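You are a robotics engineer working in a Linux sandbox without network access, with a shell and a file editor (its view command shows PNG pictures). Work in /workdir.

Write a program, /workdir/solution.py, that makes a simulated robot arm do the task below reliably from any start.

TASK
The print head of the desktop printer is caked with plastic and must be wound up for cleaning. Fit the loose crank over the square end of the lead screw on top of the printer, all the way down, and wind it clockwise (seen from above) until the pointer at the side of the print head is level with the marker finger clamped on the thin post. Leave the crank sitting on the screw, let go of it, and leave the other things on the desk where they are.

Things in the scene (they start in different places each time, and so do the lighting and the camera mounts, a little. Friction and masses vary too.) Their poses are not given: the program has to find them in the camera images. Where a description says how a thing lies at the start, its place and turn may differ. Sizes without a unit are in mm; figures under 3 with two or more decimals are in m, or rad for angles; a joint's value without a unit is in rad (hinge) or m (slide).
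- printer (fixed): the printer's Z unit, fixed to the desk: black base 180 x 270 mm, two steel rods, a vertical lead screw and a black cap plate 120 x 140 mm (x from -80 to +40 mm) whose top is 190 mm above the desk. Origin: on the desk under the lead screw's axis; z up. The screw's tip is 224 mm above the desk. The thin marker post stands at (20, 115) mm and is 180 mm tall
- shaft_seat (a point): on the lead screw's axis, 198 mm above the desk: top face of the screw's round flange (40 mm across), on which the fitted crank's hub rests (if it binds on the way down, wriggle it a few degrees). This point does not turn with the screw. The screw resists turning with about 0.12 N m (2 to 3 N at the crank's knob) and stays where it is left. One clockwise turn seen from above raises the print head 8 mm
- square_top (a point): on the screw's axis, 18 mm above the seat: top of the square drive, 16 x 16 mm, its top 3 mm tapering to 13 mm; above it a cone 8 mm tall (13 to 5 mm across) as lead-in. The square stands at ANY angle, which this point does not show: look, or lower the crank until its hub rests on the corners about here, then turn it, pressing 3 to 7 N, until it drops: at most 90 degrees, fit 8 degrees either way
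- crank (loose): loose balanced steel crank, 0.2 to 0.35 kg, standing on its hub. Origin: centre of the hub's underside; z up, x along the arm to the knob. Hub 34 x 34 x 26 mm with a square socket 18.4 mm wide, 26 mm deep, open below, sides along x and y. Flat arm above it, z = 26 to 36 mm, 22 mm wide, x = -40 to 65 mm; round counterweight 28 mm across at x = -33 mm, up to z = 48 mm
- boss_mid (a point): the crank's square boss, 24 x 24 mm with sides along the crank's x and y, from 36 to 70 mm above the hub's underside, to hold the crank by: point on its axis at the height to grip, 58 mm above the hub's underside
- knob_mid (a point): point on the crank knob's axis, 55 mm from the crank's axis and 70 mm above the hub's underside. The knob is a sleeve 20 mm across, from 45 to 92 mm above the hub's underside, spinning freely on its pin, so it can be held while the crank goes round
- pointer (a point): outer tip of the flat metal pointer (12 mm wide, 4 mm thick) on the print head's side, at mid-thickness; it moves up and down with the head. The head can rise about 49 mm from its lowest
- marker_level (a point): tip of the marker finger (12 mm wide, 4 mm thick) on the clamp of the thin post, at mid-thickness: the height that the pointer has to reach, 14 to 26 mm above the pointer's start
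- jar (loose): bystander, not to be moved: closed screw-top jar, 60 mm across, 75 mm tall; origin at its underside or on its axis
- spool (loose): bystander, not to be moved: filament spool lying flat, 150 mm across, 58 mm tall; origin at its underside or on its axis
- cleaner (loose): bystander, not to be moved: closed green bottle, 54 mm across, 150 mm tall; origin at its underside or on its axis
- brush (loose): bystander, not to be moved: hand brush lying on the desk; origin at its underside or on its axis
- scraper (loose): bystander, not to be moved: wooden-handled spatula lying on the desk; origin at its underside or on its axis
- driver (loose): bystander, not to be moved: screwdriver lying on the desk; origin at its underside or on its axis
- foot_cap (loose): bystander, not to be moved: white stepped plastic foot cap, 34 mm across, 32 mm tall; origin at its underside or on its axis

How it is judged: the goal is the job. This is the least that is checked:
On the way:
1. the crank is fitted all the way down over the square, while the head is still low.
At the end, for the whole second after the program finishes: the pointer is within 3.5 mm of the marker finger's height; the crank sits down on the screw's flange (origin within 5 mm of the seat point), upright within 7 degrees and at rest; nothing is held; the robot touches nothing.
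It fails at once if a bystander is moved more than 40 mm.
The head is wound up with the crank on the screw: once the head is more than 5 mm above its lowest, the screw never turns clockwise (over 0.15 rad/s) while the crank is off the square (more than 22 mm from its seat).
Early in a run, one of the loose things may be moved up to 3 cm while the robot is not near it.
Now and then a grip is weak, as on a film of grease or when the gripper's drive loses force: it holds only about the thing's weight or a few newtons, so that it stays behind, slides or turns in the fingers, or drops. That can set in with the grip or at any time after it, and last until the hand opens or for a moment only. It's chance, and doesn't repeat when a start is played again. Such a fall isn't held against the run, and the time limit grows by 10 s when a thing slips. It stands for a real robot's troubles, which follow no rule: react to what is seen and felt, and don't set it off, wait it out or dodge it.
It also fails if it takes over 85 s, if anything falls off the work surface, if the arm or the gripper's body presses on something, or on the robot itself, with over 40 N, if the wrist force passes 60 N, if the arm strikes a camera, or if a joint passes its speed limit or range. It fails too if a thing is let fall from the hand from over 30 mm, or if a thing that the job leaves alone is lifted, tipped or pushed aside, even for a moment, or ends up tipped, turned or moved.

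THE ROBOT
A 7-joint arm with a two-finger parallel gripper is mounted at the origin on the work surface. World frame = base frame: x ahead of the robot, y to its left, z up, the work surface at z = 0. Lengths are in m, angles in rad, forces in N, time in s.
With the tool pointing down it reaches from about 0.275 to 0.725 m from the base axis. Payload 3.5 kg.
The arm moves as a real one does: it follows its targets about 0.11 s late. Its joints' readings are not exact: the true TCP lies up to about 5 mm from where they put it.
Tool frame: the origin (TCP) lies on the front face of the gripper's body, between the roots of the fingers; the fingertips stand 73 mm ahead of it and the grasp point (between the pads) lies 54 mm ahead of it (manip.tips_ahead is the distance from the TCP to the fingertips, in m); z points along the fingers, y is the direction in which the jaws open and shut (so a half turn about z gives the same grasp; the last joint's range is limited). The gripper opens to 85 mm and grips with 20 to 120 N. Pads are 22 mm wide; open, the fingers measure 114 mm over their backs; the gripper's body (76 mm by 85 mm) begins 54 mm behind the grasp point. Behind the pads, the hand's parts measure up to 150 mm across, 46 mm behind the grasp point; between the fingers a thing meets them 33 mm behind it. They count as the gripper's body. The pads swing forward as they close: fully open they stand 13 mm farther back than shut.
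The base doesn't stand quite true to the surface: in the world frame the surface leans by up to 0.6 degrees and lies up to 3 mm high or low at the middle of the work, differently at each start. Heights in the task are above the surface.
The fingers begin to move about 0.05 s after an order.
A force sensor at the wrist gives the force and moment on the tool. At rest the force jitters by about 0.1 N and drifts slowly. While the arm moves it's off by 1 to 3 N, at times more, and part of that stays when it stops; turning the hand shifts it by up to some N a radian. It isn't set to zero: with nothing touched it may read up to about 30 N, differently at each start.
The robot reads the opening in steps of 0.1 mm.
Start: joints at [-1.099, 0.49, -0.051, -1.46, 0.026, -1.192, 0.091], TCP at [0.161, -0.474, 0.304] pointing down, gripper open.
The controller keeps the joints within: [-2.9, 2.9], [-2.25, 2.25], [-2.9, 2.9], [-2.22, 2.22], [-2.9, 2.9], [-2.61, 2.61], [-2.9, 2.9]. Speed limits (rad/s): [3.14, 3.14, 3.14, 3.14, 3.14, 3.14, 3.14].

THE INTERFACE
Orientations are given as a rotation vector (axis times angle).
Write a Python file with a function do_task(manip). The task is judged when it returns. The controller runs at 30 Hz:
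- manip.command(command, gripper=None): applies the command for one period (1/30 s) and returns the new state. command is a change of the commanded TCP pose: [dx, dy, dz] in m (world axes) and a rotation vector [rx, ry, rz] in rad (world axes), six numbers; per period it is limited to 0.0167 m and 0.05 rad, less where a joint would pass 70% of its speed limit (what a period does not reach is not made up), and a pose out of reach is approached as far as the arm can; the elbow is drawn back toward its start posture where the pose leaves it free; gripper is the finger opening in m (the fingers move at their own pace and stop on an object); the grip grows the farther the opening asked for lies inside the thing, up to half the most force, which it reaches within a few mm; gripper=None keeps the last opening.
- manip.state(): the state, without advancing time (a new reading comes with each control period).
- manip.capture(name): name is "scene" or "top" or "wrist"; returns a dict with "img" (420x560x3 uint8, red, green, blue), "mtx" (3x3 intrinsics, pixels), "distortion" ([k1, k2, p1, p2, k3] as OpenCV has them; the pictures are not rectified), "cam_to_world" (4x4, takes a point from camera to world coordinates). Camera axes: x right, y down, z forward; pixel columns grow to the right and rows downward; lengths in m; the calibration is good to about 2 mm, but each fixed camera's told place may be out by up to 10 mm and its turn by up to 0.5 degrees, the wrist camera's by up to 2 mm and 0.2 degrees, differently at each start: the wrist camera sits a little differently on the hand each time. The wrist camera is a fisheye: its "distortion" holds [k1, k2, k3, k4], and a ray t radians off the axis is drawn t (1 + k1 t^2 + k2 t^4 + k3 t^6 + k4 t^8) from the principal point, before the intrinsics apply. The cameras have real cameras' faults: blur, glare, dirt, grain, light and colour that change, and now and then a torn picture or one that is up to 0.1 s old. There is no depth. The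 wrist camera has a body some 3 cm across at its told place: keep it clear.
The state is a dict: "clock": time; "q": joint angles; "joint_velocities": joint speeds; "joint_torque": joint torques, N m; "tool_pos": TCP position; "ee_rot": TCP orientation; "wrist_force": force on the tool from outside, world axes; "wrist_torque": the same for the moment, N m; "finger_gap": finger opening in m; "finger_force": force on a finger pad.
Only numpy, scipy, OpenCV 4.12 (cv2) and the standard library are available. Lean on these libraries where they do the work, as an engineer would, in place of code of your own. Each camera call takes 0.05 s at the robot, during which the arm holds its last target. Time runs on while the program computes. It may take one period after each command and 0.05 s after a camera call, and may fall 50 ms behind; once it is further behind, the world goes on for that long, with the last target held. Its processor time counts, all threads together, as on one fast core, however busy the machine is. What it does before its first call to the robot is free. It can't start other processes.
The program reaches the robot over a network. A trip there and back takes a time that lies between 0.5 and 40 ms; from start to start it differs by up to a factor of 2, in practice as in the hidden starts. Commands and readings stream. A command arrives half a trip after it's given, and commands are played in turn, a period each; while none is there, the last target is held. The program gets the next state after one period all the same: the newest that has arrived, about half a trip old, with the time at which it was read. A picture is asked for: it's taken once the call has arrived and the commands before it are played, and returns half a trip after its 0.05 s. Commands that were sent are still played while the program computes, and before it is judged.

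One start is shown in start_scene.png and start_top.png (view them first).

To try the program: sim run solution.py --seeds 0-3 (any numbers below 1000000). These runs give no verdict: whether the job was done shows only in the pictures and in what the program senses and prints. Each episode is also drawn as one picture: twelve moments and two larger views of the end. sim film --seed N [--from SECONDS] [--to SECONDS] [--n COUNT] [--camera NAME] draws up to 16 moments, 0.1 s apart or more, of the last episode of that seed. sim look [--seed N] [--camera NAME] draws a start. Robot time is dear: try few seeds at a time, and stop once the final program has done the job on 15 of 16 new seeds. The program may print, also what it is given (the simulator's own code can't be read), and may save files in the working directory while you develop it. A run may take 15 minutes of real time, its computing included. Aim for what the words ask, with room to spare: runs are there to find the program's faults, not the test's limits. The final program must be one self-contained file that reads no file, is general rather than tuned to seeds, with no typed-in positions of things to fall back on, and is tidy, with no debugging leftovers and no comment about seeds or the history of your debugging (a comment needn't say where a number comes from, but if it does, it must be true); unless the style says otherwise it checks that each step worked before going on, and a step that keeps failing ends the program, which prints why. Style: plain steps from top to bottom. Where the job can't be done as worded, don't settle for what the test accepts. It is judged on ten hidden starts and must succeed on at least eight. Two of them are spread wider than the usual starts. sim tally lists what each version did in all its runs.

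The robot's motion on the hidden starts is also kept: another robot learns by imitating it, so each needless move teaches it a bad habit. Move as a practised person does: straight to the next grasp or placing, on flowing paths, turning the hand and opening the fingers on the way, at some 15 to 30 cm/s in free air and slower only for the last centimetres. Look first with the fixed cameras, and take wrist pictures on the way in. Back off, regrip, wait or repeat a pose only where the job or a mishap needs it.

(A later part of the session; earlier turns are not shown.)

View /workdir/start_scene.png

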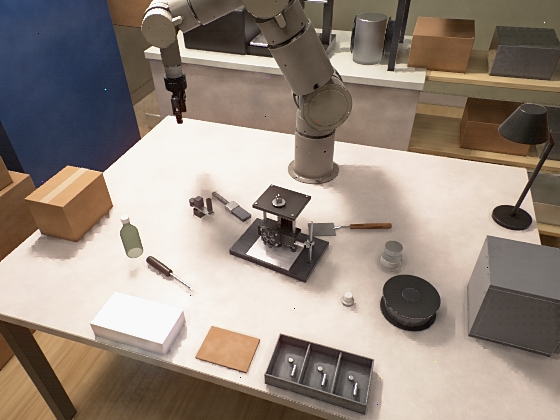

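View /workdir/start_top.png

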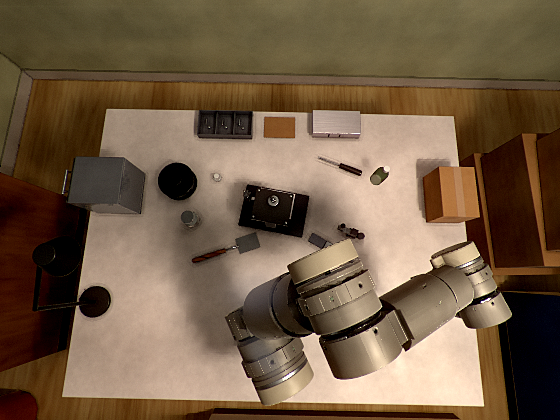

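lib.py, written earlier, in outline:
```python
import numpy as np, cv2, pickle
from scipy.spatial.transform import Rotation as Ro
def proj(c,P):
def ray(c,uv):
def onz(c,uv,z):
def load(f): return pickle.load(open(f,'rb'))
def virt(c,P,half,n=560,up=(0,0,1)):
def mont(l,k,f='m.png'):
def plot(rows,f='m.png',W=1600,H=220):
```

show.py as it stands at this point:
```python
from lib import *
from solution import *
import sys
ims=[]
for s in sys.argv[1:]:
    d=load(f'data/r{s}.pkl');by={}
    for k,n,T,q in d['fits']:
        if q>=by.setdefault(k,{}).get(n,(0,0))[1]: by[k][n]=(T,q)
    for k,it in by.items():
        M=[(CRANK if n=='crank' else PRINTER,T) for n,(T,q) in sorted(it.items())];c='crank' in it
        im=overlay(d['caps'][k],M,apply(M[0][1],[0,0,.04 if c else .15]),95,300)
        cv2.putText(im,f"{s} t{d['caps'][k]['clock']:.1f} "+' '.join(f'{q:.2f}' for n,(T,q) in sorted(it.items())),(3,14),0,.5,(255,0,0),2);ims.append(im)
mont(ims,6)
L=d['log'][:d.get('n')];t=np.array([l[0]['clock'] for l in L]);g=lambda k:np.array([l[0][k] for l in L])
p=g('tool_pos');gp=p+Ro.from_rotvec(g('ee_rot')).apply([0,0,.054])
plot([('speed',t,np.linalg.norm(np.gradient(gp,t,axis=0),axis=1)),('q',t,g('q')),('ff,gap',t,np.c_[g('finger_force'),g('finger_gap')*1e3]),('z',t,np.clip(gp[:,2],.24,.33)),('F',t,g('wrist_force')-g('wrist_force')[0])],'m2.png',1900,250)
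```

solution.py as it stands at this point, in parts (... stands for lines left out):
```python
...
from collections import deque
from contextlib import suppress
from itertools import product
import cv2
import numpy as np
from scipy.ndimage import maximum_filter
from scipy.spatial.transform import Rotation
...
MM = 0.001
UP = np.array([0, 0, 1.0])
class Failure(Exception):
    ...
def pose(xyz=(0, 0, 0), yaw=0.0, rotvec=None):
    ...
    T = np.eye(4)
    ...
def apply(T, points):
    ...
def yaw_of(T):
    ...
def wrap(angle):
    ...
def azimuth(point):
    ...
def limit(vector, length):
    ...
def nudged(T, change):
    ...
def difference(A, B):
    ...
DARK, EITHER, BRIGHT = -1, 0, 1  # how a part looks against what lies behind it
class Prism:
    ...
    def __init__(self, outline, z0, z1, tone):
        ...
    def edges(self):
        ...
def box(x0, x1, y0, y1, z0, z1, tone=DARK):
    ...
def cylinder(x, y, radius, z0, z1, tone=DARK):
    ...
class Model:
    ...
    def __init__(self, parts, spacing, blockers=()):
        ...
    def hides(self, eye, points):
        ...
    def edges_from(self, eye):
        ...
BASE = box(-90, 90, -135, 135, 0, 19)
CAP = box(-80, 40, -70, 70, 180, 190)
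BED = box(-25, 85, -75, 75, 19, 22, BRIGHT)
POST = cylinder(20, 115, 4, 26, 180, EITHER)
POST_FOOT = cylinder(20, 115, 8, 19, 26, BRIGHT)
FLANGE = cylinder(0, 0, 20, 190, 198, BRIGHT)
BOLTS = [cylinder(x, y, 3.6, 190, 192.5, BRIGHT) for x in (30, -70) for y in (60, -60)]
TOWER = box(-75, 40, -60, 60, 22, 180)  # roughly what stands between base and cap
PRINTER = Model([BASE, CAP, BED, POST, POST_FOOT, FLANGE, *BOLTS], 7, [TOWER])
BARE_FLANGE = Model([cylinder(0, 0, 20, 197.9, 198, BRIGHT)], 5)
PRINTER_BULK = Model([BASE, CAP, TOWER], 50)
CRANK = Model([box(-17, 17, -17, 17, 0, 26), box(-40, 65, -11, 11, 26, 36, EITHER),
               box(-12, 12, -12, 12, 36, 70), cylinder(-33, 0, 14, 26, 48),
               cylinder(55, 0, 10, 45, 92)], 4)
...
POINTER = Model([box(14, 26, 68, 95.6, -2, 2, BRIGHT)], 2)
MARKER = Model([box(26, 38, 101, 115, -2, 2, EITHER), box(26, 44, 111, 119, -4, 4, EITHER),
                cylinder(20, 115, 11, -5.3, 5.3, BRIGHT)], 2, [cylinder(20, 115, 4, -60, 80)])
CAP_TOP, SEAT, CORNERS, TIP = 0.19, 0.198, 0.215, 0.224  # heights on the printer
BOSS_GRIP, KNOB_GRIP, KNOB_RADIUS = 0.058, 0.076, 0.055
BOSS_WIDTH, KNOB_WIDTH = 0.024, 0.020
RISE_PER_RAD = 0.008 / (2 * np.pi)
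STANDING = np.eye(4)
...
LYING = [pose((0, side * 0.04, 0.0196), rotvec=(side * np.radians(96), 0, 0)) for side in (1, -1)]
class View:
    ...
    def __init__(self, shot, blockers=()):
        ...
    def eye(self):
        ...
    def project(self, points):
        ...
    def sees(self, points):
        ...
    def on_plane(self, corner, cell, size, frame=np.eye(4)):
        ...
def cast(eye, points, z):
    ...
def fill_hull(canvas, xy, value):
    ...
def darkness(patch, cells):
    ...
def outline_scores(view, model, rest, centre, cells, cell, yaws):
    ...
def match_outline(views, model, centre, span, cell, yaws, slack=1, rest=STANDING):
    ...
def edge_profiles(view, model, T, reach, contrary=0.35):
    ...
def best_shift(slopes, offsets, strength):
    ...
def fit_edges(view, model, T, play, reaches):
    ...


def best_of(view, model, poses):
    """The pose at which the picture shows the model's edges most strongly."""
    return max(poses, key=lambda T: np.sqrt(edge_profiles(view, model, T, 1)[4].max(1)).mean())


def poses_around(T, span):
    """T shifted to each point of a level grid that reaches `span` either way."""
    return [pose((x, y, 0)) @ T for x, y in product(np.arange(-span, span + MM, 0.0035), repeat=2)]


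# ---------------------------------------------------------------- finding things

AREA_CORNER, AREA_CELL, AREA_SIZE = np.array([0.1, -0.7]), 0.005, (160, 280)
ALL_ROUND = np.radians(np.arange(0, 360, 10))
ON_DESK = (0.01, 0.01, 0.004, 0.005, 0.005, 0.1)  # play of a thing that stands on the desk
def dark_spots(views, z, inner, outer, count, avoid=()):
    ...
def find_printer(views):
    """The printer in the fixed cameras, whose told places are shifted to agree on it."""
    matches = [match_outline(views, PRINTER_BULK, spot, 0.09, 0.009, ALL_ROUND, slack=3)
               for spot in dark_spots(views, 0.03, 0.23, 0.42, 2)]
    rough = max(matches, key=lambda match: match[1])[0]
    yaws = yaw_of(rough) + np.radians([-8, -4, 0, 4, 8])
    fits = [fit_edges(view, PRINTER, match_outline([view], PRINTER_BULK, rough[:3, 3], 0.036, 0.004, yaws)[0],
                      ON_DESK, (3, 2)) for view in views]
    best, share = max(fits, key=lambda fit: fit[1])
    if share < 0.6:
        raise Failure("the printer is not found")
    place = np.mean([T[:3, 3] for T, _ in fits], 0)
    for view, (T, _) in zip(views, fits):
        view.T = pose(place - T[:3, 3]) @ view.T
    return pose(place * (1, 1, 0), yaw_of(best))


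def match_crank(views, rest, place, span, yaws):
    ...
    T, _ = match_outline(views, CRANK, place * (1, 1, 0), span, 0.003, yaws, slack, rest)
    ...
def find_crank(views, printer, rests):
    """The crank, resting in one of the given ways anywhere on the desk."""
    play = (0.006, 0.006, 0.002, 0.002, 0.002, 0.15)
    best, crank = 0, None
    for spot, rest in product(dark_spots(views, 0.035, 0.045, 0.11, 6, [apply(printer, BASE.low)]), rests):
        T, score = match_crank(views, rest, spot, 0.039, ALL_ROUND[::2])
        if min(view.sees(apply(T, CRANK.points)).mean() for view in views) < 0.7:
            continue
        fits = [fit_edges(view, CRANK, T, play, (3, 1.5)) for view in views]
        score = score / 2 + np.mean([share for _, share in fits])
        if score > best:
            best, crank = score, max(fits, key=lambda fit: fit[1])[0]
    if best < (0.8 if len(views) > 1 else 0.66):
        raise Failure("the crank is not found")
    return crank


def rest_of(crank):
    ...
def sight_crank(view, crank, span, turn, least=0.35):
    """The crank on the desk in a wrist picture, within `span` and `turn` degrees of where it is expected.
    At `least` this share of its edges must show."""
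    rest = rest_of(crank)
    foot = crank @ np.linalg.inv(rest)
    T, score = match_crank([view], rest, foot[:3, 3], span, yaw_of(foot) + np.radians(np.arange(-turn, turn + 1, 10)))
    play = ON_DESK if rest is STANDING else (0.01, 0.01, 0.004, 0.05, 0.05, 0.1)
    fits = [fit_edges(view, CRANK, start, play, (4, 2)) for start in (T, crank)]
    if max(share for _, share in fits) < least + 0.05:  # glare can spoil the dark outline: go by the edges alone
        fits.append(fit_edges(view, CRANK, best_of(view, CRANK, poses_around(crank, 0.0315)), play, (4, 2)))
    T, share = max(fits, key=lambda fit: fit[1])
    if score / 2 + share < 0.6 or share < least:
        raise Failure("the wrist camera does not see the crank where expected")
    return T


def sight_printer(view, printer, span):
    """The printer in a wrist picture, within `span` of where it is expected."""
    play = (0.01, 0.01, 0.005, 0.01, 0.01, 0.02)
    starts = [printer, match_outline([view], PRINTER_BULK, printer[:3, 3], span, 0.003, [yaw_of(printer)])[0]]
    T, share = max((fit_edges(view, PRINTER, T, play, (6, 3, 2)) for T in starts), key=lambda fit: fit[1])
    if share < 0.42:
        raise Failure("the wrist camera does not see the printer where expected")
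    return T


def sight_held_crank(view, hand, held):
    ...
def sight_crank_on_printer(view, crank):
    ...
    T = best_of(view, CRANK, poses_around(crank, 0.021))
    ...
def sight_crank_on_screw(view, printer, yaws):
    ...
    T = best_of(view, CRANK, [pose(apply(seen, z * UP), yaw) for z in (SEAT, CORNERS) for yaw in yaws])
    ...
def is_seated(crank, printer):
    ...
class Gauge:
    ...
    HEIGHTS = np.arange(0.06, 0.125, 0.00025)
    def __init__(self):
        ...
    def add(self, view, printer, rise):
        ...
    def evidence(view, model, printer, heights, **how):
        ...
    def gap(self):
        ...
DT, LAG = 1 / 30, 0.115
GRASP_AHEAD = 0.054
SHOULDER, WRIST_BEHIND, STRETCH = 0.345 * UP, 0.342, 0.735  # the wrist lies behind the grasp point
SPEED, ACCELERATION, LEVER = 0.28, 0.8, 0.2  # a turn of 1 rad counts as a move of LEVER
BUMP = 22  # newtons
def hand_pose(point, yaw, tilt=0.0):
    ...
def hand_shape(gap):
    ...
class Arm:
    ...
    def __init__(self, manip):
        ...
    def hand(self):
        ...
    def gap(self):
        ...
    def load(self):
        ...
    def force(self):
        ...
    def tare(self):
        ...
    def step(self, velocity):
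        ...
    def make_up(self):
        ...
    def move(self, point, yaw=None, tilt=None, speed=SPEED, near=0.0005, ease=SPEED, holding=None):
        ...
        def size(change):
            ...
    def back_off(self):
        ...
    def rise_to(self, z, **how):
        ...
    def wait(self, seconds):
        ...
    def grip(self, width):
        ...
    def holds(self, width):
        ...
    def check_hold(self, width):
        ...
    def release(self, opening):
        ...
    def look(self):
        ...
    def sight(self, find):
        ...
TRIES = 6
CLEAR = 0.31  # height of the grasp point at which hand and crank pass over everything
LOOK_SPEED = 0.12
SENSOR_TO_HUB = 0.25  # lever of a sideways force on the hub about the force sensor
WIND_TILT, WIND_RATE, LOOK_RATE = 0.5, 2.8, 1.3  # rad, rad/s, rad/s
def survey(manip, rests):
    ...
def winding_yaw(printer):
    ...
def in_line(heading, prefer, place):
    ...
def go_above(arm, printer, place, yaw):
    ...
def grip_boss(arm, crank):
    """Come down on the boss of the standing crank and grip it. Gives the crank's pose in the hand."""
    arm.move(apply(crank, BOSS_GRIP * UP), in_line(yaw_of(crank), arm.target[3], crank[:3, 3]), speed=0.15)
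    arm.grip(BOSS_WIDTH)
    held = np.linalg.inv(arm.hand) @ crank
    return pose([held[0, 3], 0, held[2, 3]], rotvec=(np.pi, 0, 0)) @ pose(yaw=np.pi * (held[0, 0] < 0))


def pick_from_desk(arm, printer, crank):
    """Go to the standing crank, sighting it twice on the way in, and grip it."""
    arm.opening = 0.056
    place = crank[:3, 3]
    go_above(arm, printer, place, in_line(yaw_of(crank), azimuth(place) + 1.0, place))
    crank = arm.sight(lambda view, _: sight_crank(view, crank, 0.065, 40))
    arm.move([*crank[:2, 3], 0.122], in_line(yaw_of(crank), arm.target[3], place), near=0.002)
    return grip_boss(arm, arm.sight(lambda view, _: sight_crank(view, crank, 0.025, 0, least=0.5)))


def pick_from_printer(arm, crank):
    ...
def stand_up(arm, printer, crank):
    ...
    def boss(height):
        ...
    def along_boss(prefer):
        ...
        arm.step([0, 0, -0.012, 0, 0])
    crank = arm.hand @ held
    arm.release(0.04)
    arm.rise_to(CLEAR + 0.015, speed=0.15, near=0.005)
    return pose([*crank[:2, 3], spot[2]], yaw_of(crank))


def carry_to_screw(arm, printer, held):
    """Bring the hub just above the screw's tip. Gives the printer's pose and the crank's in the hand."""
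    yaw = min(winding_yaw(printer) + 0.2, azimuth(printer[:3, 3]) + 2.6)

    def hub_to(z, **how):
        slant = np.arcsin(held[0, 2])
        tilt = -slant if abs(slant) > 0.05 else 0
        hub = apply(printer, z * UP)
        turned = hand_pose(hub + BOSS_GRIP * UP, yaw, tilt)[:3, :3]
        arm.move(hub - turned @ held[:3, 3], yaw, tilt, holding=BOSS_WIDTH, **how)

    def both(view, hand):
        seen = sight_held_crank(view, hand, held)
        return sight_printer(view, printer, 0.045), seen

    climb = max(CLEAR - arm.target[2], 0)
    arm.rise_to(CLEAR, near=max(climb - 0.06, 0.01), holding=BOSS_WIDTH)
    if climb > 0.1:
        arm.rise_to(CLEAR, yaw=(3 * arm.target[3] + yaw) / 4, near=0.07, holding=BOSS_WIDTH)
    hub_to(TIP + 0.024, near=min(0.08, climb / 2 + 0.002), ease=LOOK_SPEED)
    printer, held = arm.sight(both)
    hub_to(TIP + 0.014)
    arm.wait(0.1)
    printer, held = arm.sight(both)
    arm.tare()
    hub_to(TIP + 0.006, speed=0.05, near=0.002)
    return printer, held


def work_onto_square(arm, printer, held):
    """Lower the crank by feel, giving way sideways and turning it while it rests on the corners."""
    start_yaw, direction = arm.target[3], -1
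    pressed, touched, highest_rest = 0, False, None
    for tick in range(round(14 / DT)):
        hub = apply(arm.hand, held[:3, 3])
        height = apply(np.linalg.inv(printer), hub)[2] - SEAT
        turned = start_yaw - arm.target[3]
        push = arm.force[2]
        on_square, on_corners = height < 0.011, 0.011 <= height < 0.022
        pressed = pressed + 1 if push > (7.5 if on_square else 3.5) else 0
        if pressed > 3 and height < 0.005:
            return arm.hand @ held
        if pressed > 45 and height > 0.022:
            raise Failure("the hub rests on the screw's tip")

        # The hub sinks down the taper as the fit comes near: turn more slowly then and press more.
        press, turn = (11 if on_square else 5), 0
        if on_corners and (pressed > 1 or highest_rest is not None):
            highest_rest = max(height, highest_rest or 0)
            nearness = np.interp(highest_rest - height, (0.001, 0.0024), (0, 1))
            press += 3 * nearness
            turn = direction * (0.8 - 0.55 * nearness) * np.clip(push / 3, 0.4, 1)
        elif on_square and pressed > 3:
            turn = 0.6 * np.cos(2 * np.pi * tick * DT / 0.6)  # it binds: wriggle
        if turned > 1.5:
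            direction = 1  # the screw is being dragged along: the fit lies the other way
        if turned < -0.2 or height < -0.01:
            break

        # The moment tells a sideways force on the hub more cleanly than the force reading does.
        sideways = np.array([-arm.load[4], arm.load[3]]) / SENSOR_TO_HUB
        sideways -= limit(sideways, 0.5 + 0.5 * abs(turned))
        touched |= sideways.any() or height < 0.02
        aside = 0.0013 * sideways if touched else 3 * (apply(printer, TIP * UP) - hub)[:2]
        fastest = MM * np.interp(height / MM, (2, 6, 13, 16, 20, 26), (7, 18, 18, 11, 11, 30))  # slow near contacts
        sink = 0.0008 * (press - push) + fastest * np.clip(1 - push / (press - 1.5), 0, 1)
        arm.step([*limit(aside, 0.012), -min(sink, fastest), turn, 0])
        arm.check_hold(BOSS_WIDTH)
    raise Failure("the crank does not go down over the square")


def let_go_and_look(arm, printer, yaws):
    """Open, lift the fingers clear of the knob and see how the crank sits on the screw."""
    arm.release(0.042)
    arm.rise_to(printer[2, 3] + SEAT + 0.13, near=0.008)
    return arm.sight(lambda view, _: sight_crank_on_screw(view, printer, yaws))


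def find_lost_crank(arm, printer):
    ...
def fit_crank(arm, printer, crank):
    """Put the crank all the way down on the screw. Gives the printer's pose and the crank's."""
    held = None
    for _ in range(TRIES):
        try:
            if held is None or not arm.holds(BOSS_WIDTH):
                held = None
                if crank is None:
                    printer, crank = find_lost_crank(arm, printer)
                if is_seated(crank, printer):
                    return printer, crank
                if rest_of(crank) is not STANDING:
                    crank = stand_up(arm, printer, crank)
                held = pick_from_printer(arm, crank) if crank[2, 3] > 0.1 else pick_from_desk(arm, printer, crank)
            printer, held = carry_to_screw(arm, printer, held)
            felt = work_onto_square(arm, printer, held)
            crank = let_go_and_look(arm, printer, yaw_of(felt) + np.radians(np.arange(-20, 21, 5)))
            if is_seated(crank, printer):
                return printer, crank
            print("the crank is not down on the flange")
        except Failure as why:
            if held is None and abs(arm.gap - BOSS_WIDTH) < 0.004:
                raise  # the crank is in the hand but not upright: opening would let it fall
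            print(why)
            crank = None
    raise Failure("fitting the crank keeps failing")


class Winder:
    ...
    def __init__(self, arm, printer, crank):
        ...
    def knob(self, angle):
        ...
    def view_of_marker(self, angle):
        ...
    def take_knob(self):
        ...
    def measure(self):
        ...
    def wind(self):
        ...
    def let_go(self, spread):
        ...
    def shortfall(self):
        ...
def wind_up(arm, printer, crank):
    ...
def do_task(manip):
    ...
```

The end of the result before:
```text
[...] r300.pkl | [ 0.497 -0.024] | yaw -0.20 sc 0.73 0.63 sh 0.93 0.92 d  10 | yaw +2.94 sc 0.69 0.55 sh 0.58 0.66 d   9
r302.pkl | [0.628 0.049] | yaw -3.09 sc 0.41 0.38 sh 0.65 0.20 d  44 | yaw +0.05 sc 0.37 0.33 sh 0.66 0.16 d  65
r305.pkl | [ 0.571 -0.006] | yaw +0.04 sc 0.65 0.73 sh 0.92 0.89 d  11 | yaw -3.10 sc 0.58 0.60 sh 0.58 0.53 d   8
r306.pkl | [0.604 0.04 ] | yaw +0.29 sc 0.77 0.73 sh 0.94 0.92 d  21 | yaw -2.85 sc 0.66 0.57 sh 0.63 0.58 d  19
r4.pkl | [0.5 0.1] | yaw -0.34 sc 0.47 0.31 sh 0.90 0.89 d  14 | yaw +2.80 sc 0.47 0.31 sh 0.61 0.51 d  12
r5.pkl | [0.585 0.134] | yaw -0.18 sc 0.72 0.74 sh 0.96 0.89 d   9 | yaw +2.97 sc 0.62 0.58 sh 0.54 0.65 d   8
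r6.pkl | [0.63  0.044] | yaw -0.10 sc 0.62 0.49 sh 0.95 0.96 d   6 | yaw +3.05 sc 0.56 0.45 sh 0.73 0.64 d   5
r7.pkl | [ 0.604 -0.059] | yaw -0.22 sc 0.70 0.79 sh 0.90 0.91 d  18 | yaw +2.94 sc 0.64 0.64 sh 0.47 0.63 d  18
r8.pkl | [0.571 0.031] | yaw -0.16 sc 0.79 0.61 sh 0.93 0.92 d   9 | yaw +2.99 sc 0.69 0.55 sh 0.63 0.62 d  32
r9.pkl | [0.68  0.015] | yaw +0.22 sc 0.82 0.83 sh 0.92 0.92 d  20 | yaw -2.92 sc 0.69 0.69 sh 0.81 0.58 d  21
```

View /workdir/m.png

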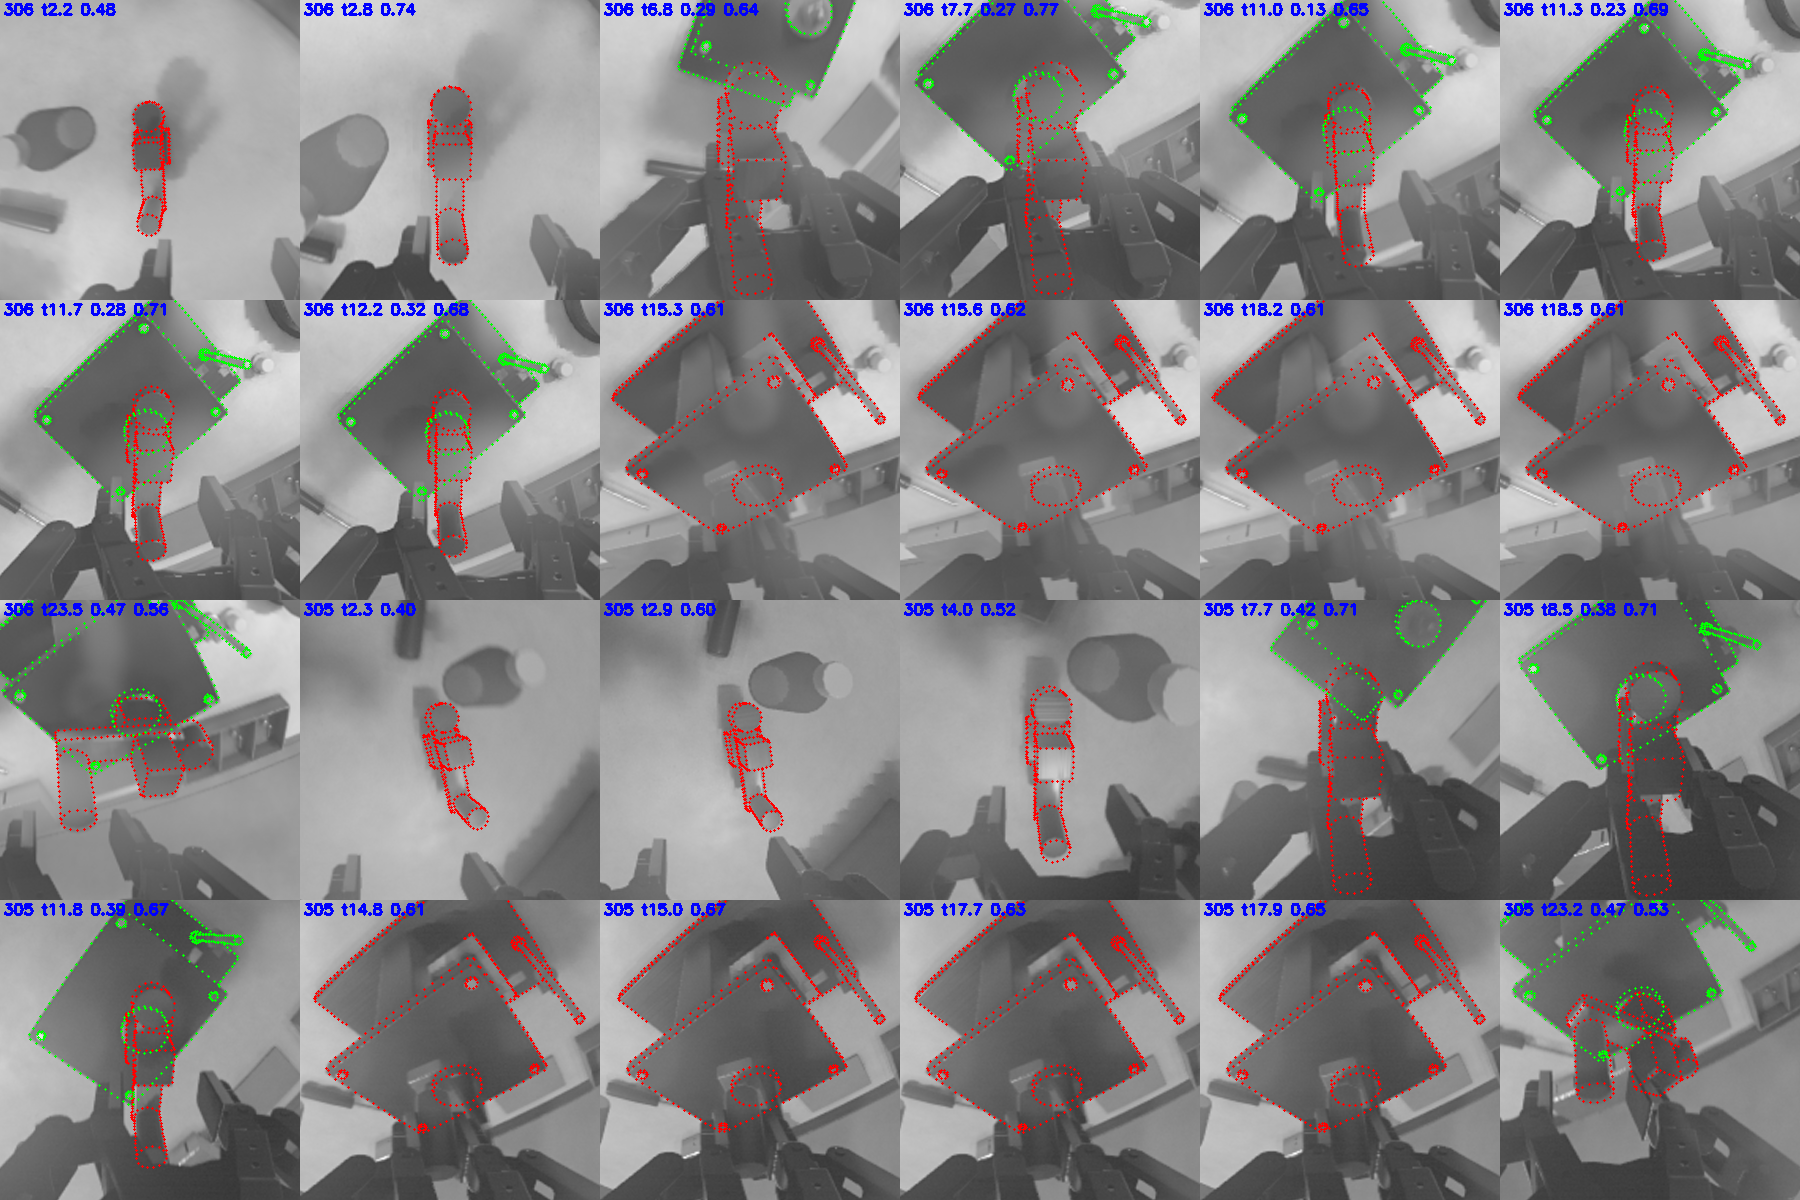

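```bash
cd /workdir && cat > t1.py <<'E'
from lib import *
from solution import *
d=load('data/r302.pkl')
ims=[]
for c in d['caps'][1:3]:
    v=View(c); ims.append(overlay(c,[],np.array([.65,.05,.08]),90,500))
    p=v.on_plane(np.r_[.3,-.3,.06],.003,(220,220)); dk=darkness(p,105)
    ims.append(cv2.cvtColor(cv2.resize(np.uint8(dk*255),(500,500)),cv2.COLOR_GRAY2BGR))
mont(ims,4); import shutil; shutil.copy('m.png','m3.png')
import glob
for f in sorted(glob.glob('data/r*.pkl')):
    d=load(f); 
    if 'marks' not in d: continue
    print(f[5:],[int(np.percentile(View(c).gray,2)) for c in d['caps'] if c['name']=='wrist'][:12])
E
python3 t1.py; python3 show.py 300
```

View /workdir/m3.png

View /workdir/m.png

```text
r0.pkl [1, 1, 1, 1, 1, 1, 1, 1, 1, 1, 1, 2]
r1.pkl [0, 0, 0, 0, 0]
r10.pkl [0, 0, 0, 0, 0, 0, 0, 0, 0, 0, 0, 0]
r100.pkl [0, 0, 0, 0, 0, 0, 0, 0, 0, 0, 0, 0]
r101.pkl [0, 0, 0, 0, 0, 0, 1, 0, 1, 1, 1, 0]
r102.pkl [0, 0, 0, 0, 0, 0, 0, 0, 0, 0, 0, 0]
r103.pkl [0, 0, 0, 0, 0, 0, 0, 0, 0, 0, 0, 0]
r104.pkl [0, 0, 0, 0, 0, 0, 0, 0, 0, 0, 0, 0]
r105.pkl [0, 0, 0, 0, 0, 0, 0, 0, 0, 0, 0, 0]
r106.pkl [0, 0, 0, 0, 0, 0, 0, 0, 0, 0, 0, 0]
r107.pkl [0, 0, 0, 0, 0, 0, 0, 0, 0, 0, 0, 0]
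r108.pkl [0, 0, 0, 0, 0, 0, 0, 0, 0, 0, 0, 0]
r109.pkl [0, 0, 0, 0, 0, 0, 0, 0, 0, 0, 0, 0]
r11.pkl [0, 1, 1, 0, 0, 0, 1, 1, 1, 1, 1, 0]
r110.pkl [0, 0, 0, 0, 0, 0, 0, 0, 0, 0, 0, 0]
r111.pkl [0, 0, 0, 0, 0, 0, 0, 0, 0, 0, 0, 0]
r112.pkl [0, 0, 0, 0, 0, 0, 0, 0, 0, 0, 0, 0]
r113.pkl [0, 0, 0, 0, 1, 0, 0, 0, 1, 0, 0, 1]
r114.pkl [0, 0, 0, 0, 0, 0, 0, 0, 0, 0, 0, 0]
r115.pkl [0, 0, 0, 0, 0, 0, 0, 0, 0, 0, 0, 0]
r12.pkl [0, 0, 0, 0, 0, 0, 0, 0, 0, 0, 0, 0]
r13.pkl [0, 0, 0, 0, 0, 0, 0, 0, 0, 0, 0, 0]
r14.pkl [1, 1, 1, 1, 1, 1, 1, 1, 1, 1, 1, 1]
r15.pkl [0, 0, 0, 0, 0, 0, 0, 0, 0, 0, 0, 0]
r2.pkl [0, 0, 0, 0, 0, 0, 0, 0, 0, 0, 0, 0]
r206.pkl [1, 1, 1, 1, 1, 1, 1, 1, 1, 1, 1, 1]
r3.pkl [0, 0, 0, 0, 0, 0, 0, 0, 0, 0, 0, 0]
r300.pkl [0, 0, 0, 0, 0, 0, 0, 0, 0, 0, 0, 0]
r302.pkl [0, 0, 0, 0, 0, 0, 0, 0, 0, 0, 0, 0]
r305.pkl [0, 0, 0, 0, 0, 0, 0, 0, 0, 0, 0, 0]
r306.pkl [0, 0, 0, 0, 0, 0, 0, 0, 0, 0, 0, 0]
r4.pkl [0, 0, 0, 0, 0, 0, 0, 0, 0, 0, 0, 0]
r5.pkl [0, 0, 0, 0]
r6.pkl [1, 1, 1, 2, 2, 2, 1, 1, 1, 1, 1]
r7.pkl [0, 0, 0, 0, 0, 0, 0, 0, 0, 0, 0, 0]
r8.pkl [0, 0, 0, 0, 0, 0, 0, 0, 0, 0, 0, 0]
r9.pkl [0, 0, 0, 0, 1, 0, 1, 0, 1, 0, 0]
```

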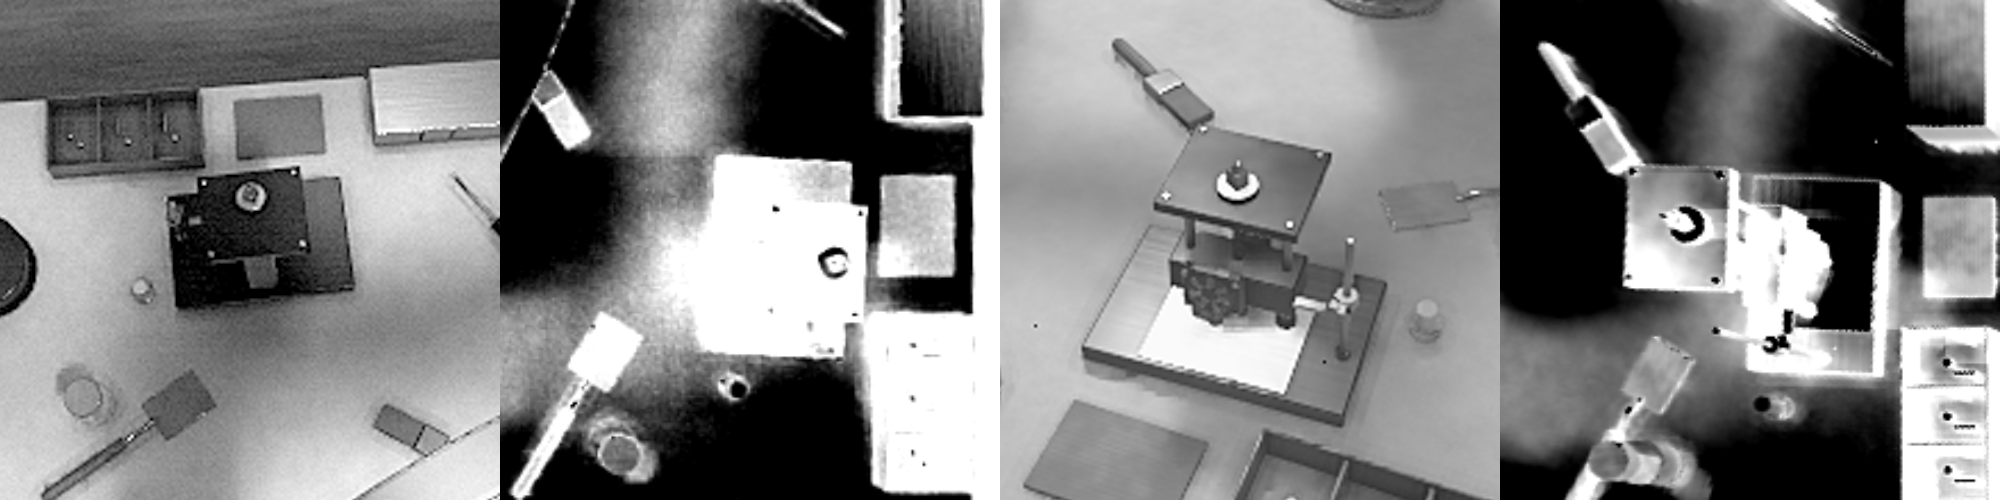

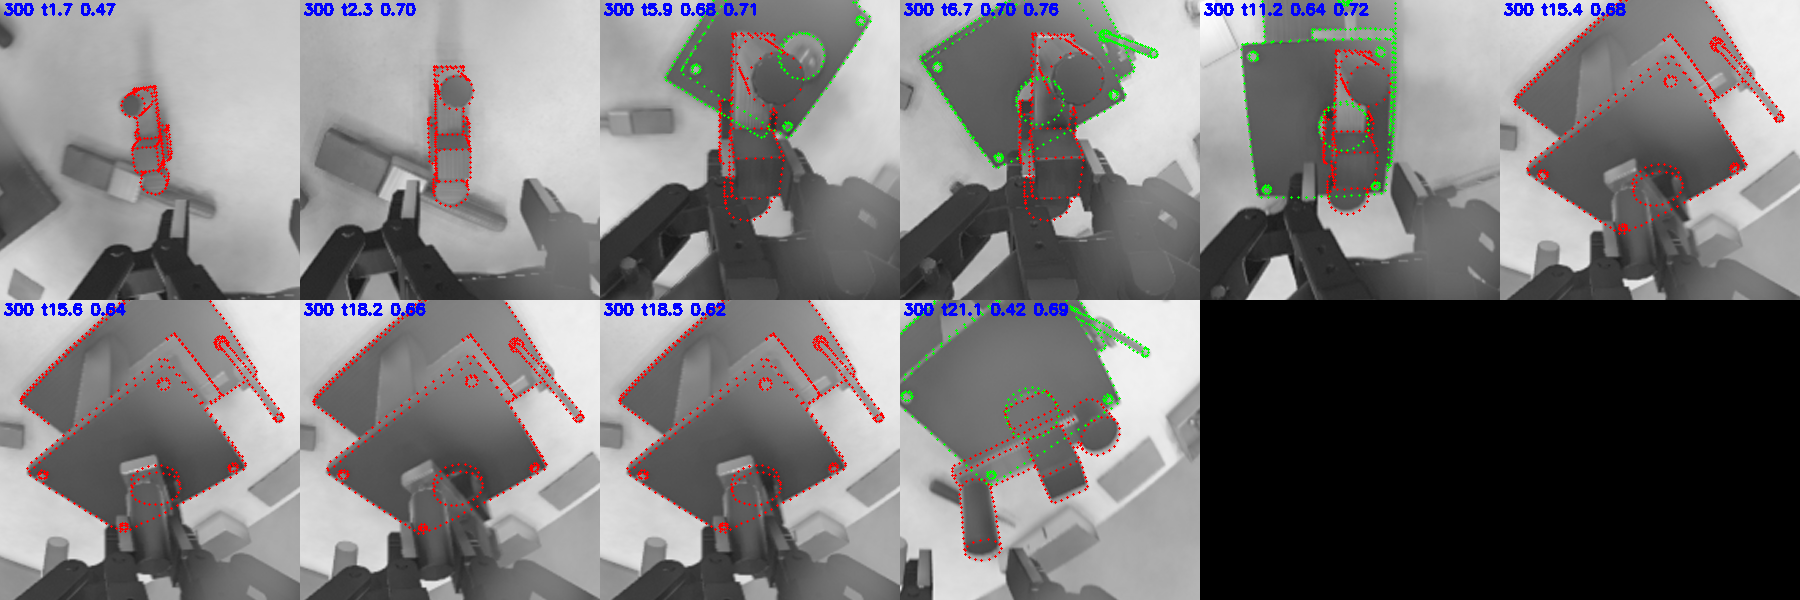

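```bash
cd /workdir && cp solution.py solution_prev.py && python3 - <<'E'
s=open('solution.py').read()
def sub(a,b):
    global s
    assert s.count(a)==1,a
    s=s.replace(a,b)
sub('''def poses_around(T, span):
    """T shifted to each point of a level grid that reaches `span` either way."""
    return [pose((x, y, 0)) @ T for x, y in product(np.arange(-span, span + MM, 0.0035), repeat=2)]
''','''def best_fit(fits):
    return max(fits, key=lambda fit: fit[1])


def poses_around(T, span, step=0.0035):
    """T shifted to each point of a level grid that reaches `span` either way."""
    return [pose((x, y, 0)) @ T for x, y in product(np.arange(-span, span + MM, step), repeat=2)]
''')
a=s.index("    best, share = max(fits, key=lambda fit: fit[1])\n    if share < 0.6:")
b=s.index("    return pose(place * (1, 1, 0), yaw_of(best))")
s=s[:a]+'''    if min(share for _, share in fits) < 0.76:
        # Shadow or glare can spoil the dark outline, and back to front it looks much the same.
        starts = [T @ pose(yaw=turn) for T in poses_around(rough, 0.06, 0.03) for turn in (0, np.pi)]
        fits = [best_fit([fit, *(fit_edges(view, PRINTER, T, ON_DESK, (7, 3, 2)) for T in starts)])
                for view, fit in zip(views, fits)]
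    best, share = best_fit(fits)
    if share < 0.7:
        raise Failure("the printer is not found")
    agreeing = [(view, T) for view, (T, _) in zip(views, fits) if np.linalg.norm(difference(T, best)) < 0.1]
    place = np.mean([T[:3, 3] for _, T in agreeing], 0)
    for view, T in agreeing:
        view.T = pose(place - T[:3, 3]) @ view.T
'''+s[b:]
sub("rough = max(matches, key=lambda match: match[1])[0]","rough = best_fit(matches)[0]")
sub("score, max(fits, key=lambda fit: fit[1])[0]","score, best_fit(fits)[0]")
sub("    T, share = max(fits, key=lambda fit: fit[1])\n","    T, share = best_fit(fits)\n")
sub("max((fit_edges(view, PRINTER, T, play, (6, 3, 2)) for T in starts), key=lambda fit: fit[1])","best_fit(fit_edges(view, PRINTER, T, play, (6, 3, 2)) for T in starts)")
open('solution.py','w').write(s)
E
cat > t2.py <<'E'
from lib import *
import solution as N, glob, time
from solution import *
rng=np.random.default_rng(0)
mo=N.match_outline
for f in sorted(glob.glob('data/r*.pkl')):
    d=load(f)
    if 'marks' not in d: continue
    N.match_outline=mo; vs=[View(c) for c in d['caps'][1:3]]
    t=time.time();P=find_printer(vs);t=time.time()-t
    try: C=find_crank(vs,P,[STANDING])[:2,3]
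    except Failure: C=None
    def bad(views,m,c,span,*a,**k):
        T,s=mo(views,m,c,span,*a,**k)
        if span==.09: T=pose(np.r_[rng.uniform(-.05,.05,2),0])@T@pose(yaw=np.pi*rng.integers(2)+rng.uniform(-.08,.08))
        return T,s
    N.match_outline=bad;o=[]
    for i in range(3):
        try: e=difference(find_printer([View(c) for c in d['caps'][1:3]]),P);o.append(f'{np.linalg.norm(e[:3])*1e3:.0f}/{abs(e[5]):.2f}')
        except Failure:o.append('fail')
    print(f[5:],P[:2,3],round(yaw_of(P),2),C,f'{t:.2f}s',o)
E
python3 t2.py
cat > t3.py <<'E'
from lib import *
from solution import *
import glob
rng=np.random.default_rng(0)
for f in sorted(glob.glob('data/r*.pkl')):
    d=load(f)
    if 'marks' not in d: continue
    M=d['marks'];nm=[m[0] for m in M]
    if 'let_go_and_look' not in nm: continue
    i=nm.index('let_go_and_look')
    if nm[i-3:i]!=['pick_from_desk','carry_to_screw','work_onto_square']: continue
    H=lambda s:pose(s['tool_pos'],rotvec=s['ee_rot'])@pose([0,0,.054])
    mount=np.linalg.inv(H(d['log'][0][0]))@d['caps'][0]['cam_to_world']
    t0,t1=M[i-2][1],M[i-1][1]
    fs=[x for x in d['fits'] if t0<d['caps'][x[0]]['clock']<t1]
    pre=[x for x in d['fits'] if d['caps'][x[0]]['clock']<t0];k=pre[-1][0];C=max((x for x in pre if x[0]==k),key=lambda x:x[3])[2]
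    nominal=(np.linalg.inv(H(d['log'][M[i-2][2]-1][0]))@C)[2,3]
    k=fs[-1][0];P=max((x for x in fs if x[0]==k and x[1]=='printer'),key=lambda x:x[3])[2]
    hs=H(d['log'][M[i][2]-1][0]);true=apply(np.linalg.inv(P),hs[:3,3])[2]-SEAT
    o=[f"{(np.linalg.inv(d['caps'][x[0]]['cam_to_world']@np.linalg.inv(mount))@x[2])[2,3]*1e3:.1f}({x[3]:.2f})" for x in fs if x[1]=='crank']
    L=d['log'][M[i-1][2]:M[i][2]];mz=np.array([l[0]['wrist_torque'][2] for l in L]);mz-=mz[0]
    print(f[5:],f'Cz {C[2,3]*1e3:+.1f} Pz {P[2,3]*1e3:+.1f} nominal {nominal*1e3:.1f} true {true*1e3:.1f}',*o,f'mz {mz.min():.3f} {mz.max():.3f}')
E
python3 t3.py
```

```text
r0.pkl [ 0.5016 -0.0399] -0.38 [0.4909 0.2365] 0.12s ['0/0.00', '0/0.00', '0/0.00']
r1.pkl [ 0.5864 -0.0855] 0.2 [ 0.4355 -0.4505] 0.12s ['1/0.00', '1/0.00', '1/0.00']
r10.pkl [ 0.6261 -0.1057] -0.28 [0.5093 0.2723] 0.11s ['0/0.00', '0/0.00', '3/0.00']
r100.pkl [0.5177 0.0197] -0.37 None 0.13s ['0/0.00', '0/0.00', '0/0.00']
r101.pkl [0.6048 0.0468] 0.07 [ 0.4613 -0.281 ] 0.12s ['0/0.00', '1/0.00', '0/0.00']
r102.pkl [0.4991 0.0257] -0.16 [0.4215 0.3963] 0.12s ['0/0.00', '0/0.00', '0/0.00']
r103.pkl [0.5547 0.0877] 0.29 [ 0.3676 -0.4424] 0.12s ['1/0.00', '0/0.00', '0/0.00']
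r104.pkl [ 0.5759 -0.0246] -0.3 [0.3948 0.3195] 0.12s ['0/0.00', '0/0.00', '0/0.00']
r105.pkl [ 0.6631 -0.0516] -0.0 [0.4755 0.3314] 0.12s ['0/0.00', '0/0.00', '0/0.00']
r106.pkl [0.5548 0.0264] -0.03 [0.3837 0.3055] 0.11s ['0/0.00', '0/0.00', '0/0.00']
r107.pkl [0.5902 0.0015] 0.19 [0.4147 0.2963] 0.12s ['0/0.00', '0/0.00', '0/0.00']
r108.pkl [ 0.5811 -0.0854] -0.12 [ 0.5607 -0.4281] 0.12s ['0/0.00', '0/0.00', '0/0.00']
r109.pkl [0.621  0.1067] -0.13 [0.3458 0.2923] 0.12s ['1/0.00', '0/0.00', '0/0.00']
r11.pkl [ 0.4322 -0.1181] -0.38 [0.5524 0.288 ] 0.12s ['1/0.00', '1/0.00', '0/0.00']
r110.pkl [0.6448 0.1137] 0.0 [ 0.5292 -0.272 ] 0.12s ['0/0.00', '1/0.01', '1/0.00']
r111.pkl [ 0.5328 -0.1555] 0.12 [0.5081 0.284 ] 0.13s ['0/0.00', '0/0.00', '0/0.00']
r112.pkl [0.5266 0.0189] -0.38 [0.4419 0.3761] 0.12s ['0/0.00', '1/0.00', '0/0.00']
r113.pkl [0.4485 0.0062] 0.09 [ 0.4531 -0.4501] 0.12s ['0/0.01', '1/0.01', '0/0.00']
r114.pkl [ 0.541  -0.1125] 0.16 [0.4661 0.3062] 0.13s ['0/0.00', '0/0.00', '0/0.00']
r115.pkl [ 0.4927 -0.0919] 0.26 [ 0.5241 -0.303 ] 0.12s ['0/0.00', '0/0.00', '0/0.00']
r12.pkl [ 0.5072 -0.0102] -0.26 [0.426  0.3297] 0.12s ['0/0.00', '0/0.00', '1/0.00']
r13.pkl [0.5533 0.0528] -0.19 [0.5525 0.4348] 0.11s ['0/0.00', '0/0.00', '0/0.00']
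r14.pkl [0.6214 0.1104] 0.29 [0.5287 0.4061] 0.11s ['0/0.00', '0/0.00', '0/0.00']
r15.pkl [ 0.5183 -0.0163] -0.36 [0.5697 0.3174] 0.11s ['1/0.00', '0/0.00', '0/0.00']
r2.pkl [ 0.5399 -0.0934] -0.33 [0.3538 0.3733] 0.11s ['0/0.00', '0/0.00', '1/0.00']
r206.pkl [ 0.6142 -0.0105] -0.14 [ 0.5322 -0.216 ] 0.11s ['0/0.01', '0/0.00', '0/0.00']
r3.pkl [ 0.5933 -0.0867] 0.07 [0.4425 0.3325] 0.12s ['0/0.00', '0/0.00', '0/0.00']
r300.pkl [ 0.4907 -0.0228] -0.2 [ 0.3542 -0.308 ] 0.12s ['0/0.00', '0/0.00', '0/0.00']
r302.pkl [0.6799 0.0423] 0.04 [ 0.4535 -0.3967] 1.27s ['fail', '0/0.00', '0/0.00']
r305.pkl [ 0.5707 -0.0065] 0.04 [ 0.5171 -0.3807] 0.11s ['1/0.00', '1/0.00', '0/0.00']
r306.pkl [0.5967 0.0441] 0.29 [ 0.5601 -0.4308] 0.12s ['0/0.00', '0/0.00', '0/0.00']
r4.pkl [0.4953 0.0986] -0.34 [ 0.5363 -0.3357] 0.12s ['0/0.00', '0/0.00', '0/0.00']
r5.pkl [0.5778 0.1371] -0.18 [ 0.5926 -0.3573] 0.12s ['0/0.00', '0/0.00', '0/0.00']
r6.pkl [0.6287 0.0499] -0.09 [ 0.4695 -0.3769] 0.11s ['0/0.00', '0/0.00', '0/0.00']
r7.pkl [ 0.6053 -0.0573] -0.22 [ 0.4461 -0.2511] 0.11s ['0/0.00', '0/0.00', '0/0.00']
r8.pkl [0.5604 0.0321] -0.16 [ 0.4977 -0.2364] 0.11s ['0/0.00', '0/0.00', '0/0.00']
r9.pkl [0.6762 0.0198] 0.22 [0.4872 0.2997] 0.11s ['0/0.00', '0/0.01', '0/0.00']
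r10.pkl Cz +1.0 Pz -0.9 nominal 65.4 true 65.3 66.3(0.82) 65.8(0.71) mz -0.136 0.044
r100.pkl Cz -0.9 Pz -0.5 nominal 65.3 true 64.1 64.5(0.63) 64.3(0.56) mz -0.008 0.322
r101.pkl Cz -0.4 Pz +0.1 nominal 61.2 true 61.5 60.7(0.78) 59.8(0.82) mz -0.423 0.017
r102.pkl Cz -3.2 Pz -3.8 nominal 61.6 true 59.7 61.0(0.65) 60.7(0.58) mz -0.132 0.013
r103.pkl Cz -4.3 Pz -2.3 nominal 65.5 true 64.5 64.8(0.77) 63.5(0.72) mz -0.005 0.089
r104.pkl Cz -0.6 Pz -1.4 nominal 63.4 true 61.9 63.6(0.61) 63.0(0.45) 61.4(0.51) mz -0.020 0.243
r105.pkl Cz +1.4 Pz +2.2 nominal 63.8 true 62.8 62.7(0.67) 61.1(0.71) mz -0.001 0.156
r106.pkl Cz +0.9 Pz +1.4 nominal 61.7 true 60.7 62.0(0.82) 60.3(0.73) mz -0.013 0.124
r107.pkl Cz -0.3 Pz -1.7 nominal 61.3 true 63.3 61.9(0.67) 61.7(0.71) mz -0.034 0.024
r108.pkl Cz +0.3 Pz +2.4 nominal 61.8 true 61.2 60.7(0.81) 61.2(0.78) mz -0.044 0.073
r109.pkl Cz -2.1 Pz +2.1 nominal 63.4 true 62.9 61.7(0.59) 60.7(0.65) mz -0.022 0.385
r110.pkl Cz +0.5 Pz +3.2 nominal 65.1 true 65.1 64.1(0.57) 64.3(0.66) mz -0.057 0.021
r111.pkl Cz -0.2 Pz +2.2 nominal 61.7 true 60.6 61.5(0.73) 59.6(0.76) mz -0.029 0.022
r112.pkl Cz -2.7 Pz -2.6 nominal 61.7 true 63.1 65.1(0.72) 65.4(0.68) mz -0.020 0.461
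r113.pkl Cz -0.0 Pz +1.7 nominal 65.2 true 63.7 63.8(0.57) 63.4(0.66) mz -0.071 0.016
r114.pkl Cz -4.3 Pz -2.2 nominal 61.7 true 62.3 61.8(0.71) 61.9(0.78) mz -0.078 0.029
r115.pkl Cz -3.0 Pz -3.8 nominal 61.5 true 61.0 61.5(0.76) 60.6(0.76) mz -0.021 0.035
r12.pkl Cz -0.9 Pz +1.8 nominal 61.7 true 61.1 61.9(0.80) 61.0(0.70) mz -0.000 0.037
r13.pkl Cz -1.2 Pz +0.7 nominal 61.7 true 57.8 59.6(0.60) 60.6(0.67) mz -0.042 0.000
r15.pkl Cz -0.5 Pz -1.6 nominal 62.3 true 59.3 62.2(0.57) 61.5(0.56) mz -0.009 0.052
r2.pkl Cz -0.2 Pz -1.8 nominal 59.3 true 57.6 59.0(0.59) 58.7(0.62) mz -0.071 0.019
r206.pkl Cz -1.1 Pz -1.8 nominal 64.1 true 65.1 63.5(0.72) 63.8(0.77) mz -0.353 0.040
r3.pkl Cz +0.5 Pz -0.8 nominal 60.2 true 61.7 61.4(0.81) 61.6(0.81) mz -0.029 0.089
r300.pkl Cz +0.3 Pz +0.3 nominal 65.0 true 66.3 66.2(0.68) 66.7(0.70) mz -0.019 0.506
r305.pkl Cz +0.3 Pz -3.0 nominal 61.0 true 67.1 63.2(0.40) 64.9(0.42) 63.4(0.35) 61.5(0.38) mz -0.213 0.013
r306.pkl Cz -0.9 Pz +2.8 nominal 59.8 true 59.9 59.3(0.29) 52.6(0.27) 59.3(0.27) 52.3(0.20) mz -0.022 0.029
r4.pkl Cz +0.6 Pz +0.5 nominal 58.9 true 57.6 57.9(0.57) 56.8(0.68) mz -0.055 0.015
r6.pkl Cz +0.4 Pz +2.5 nominal 61.3 true 60.0 61.0(0.58) 59.1(0.71) mz -0.012 0.138
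r7.pkl Cz -1.4 Pz +2.1 nominal 59.1 true 58.4 57.5(0.66) 57.6(0.68) mz -0.021 0.010
r8.pkl Cz -1.1 Pz -0.5 nominal 59.1 true 58.0 57.7(0.75) 56.7(0.78) mz -0.072 0.093
```

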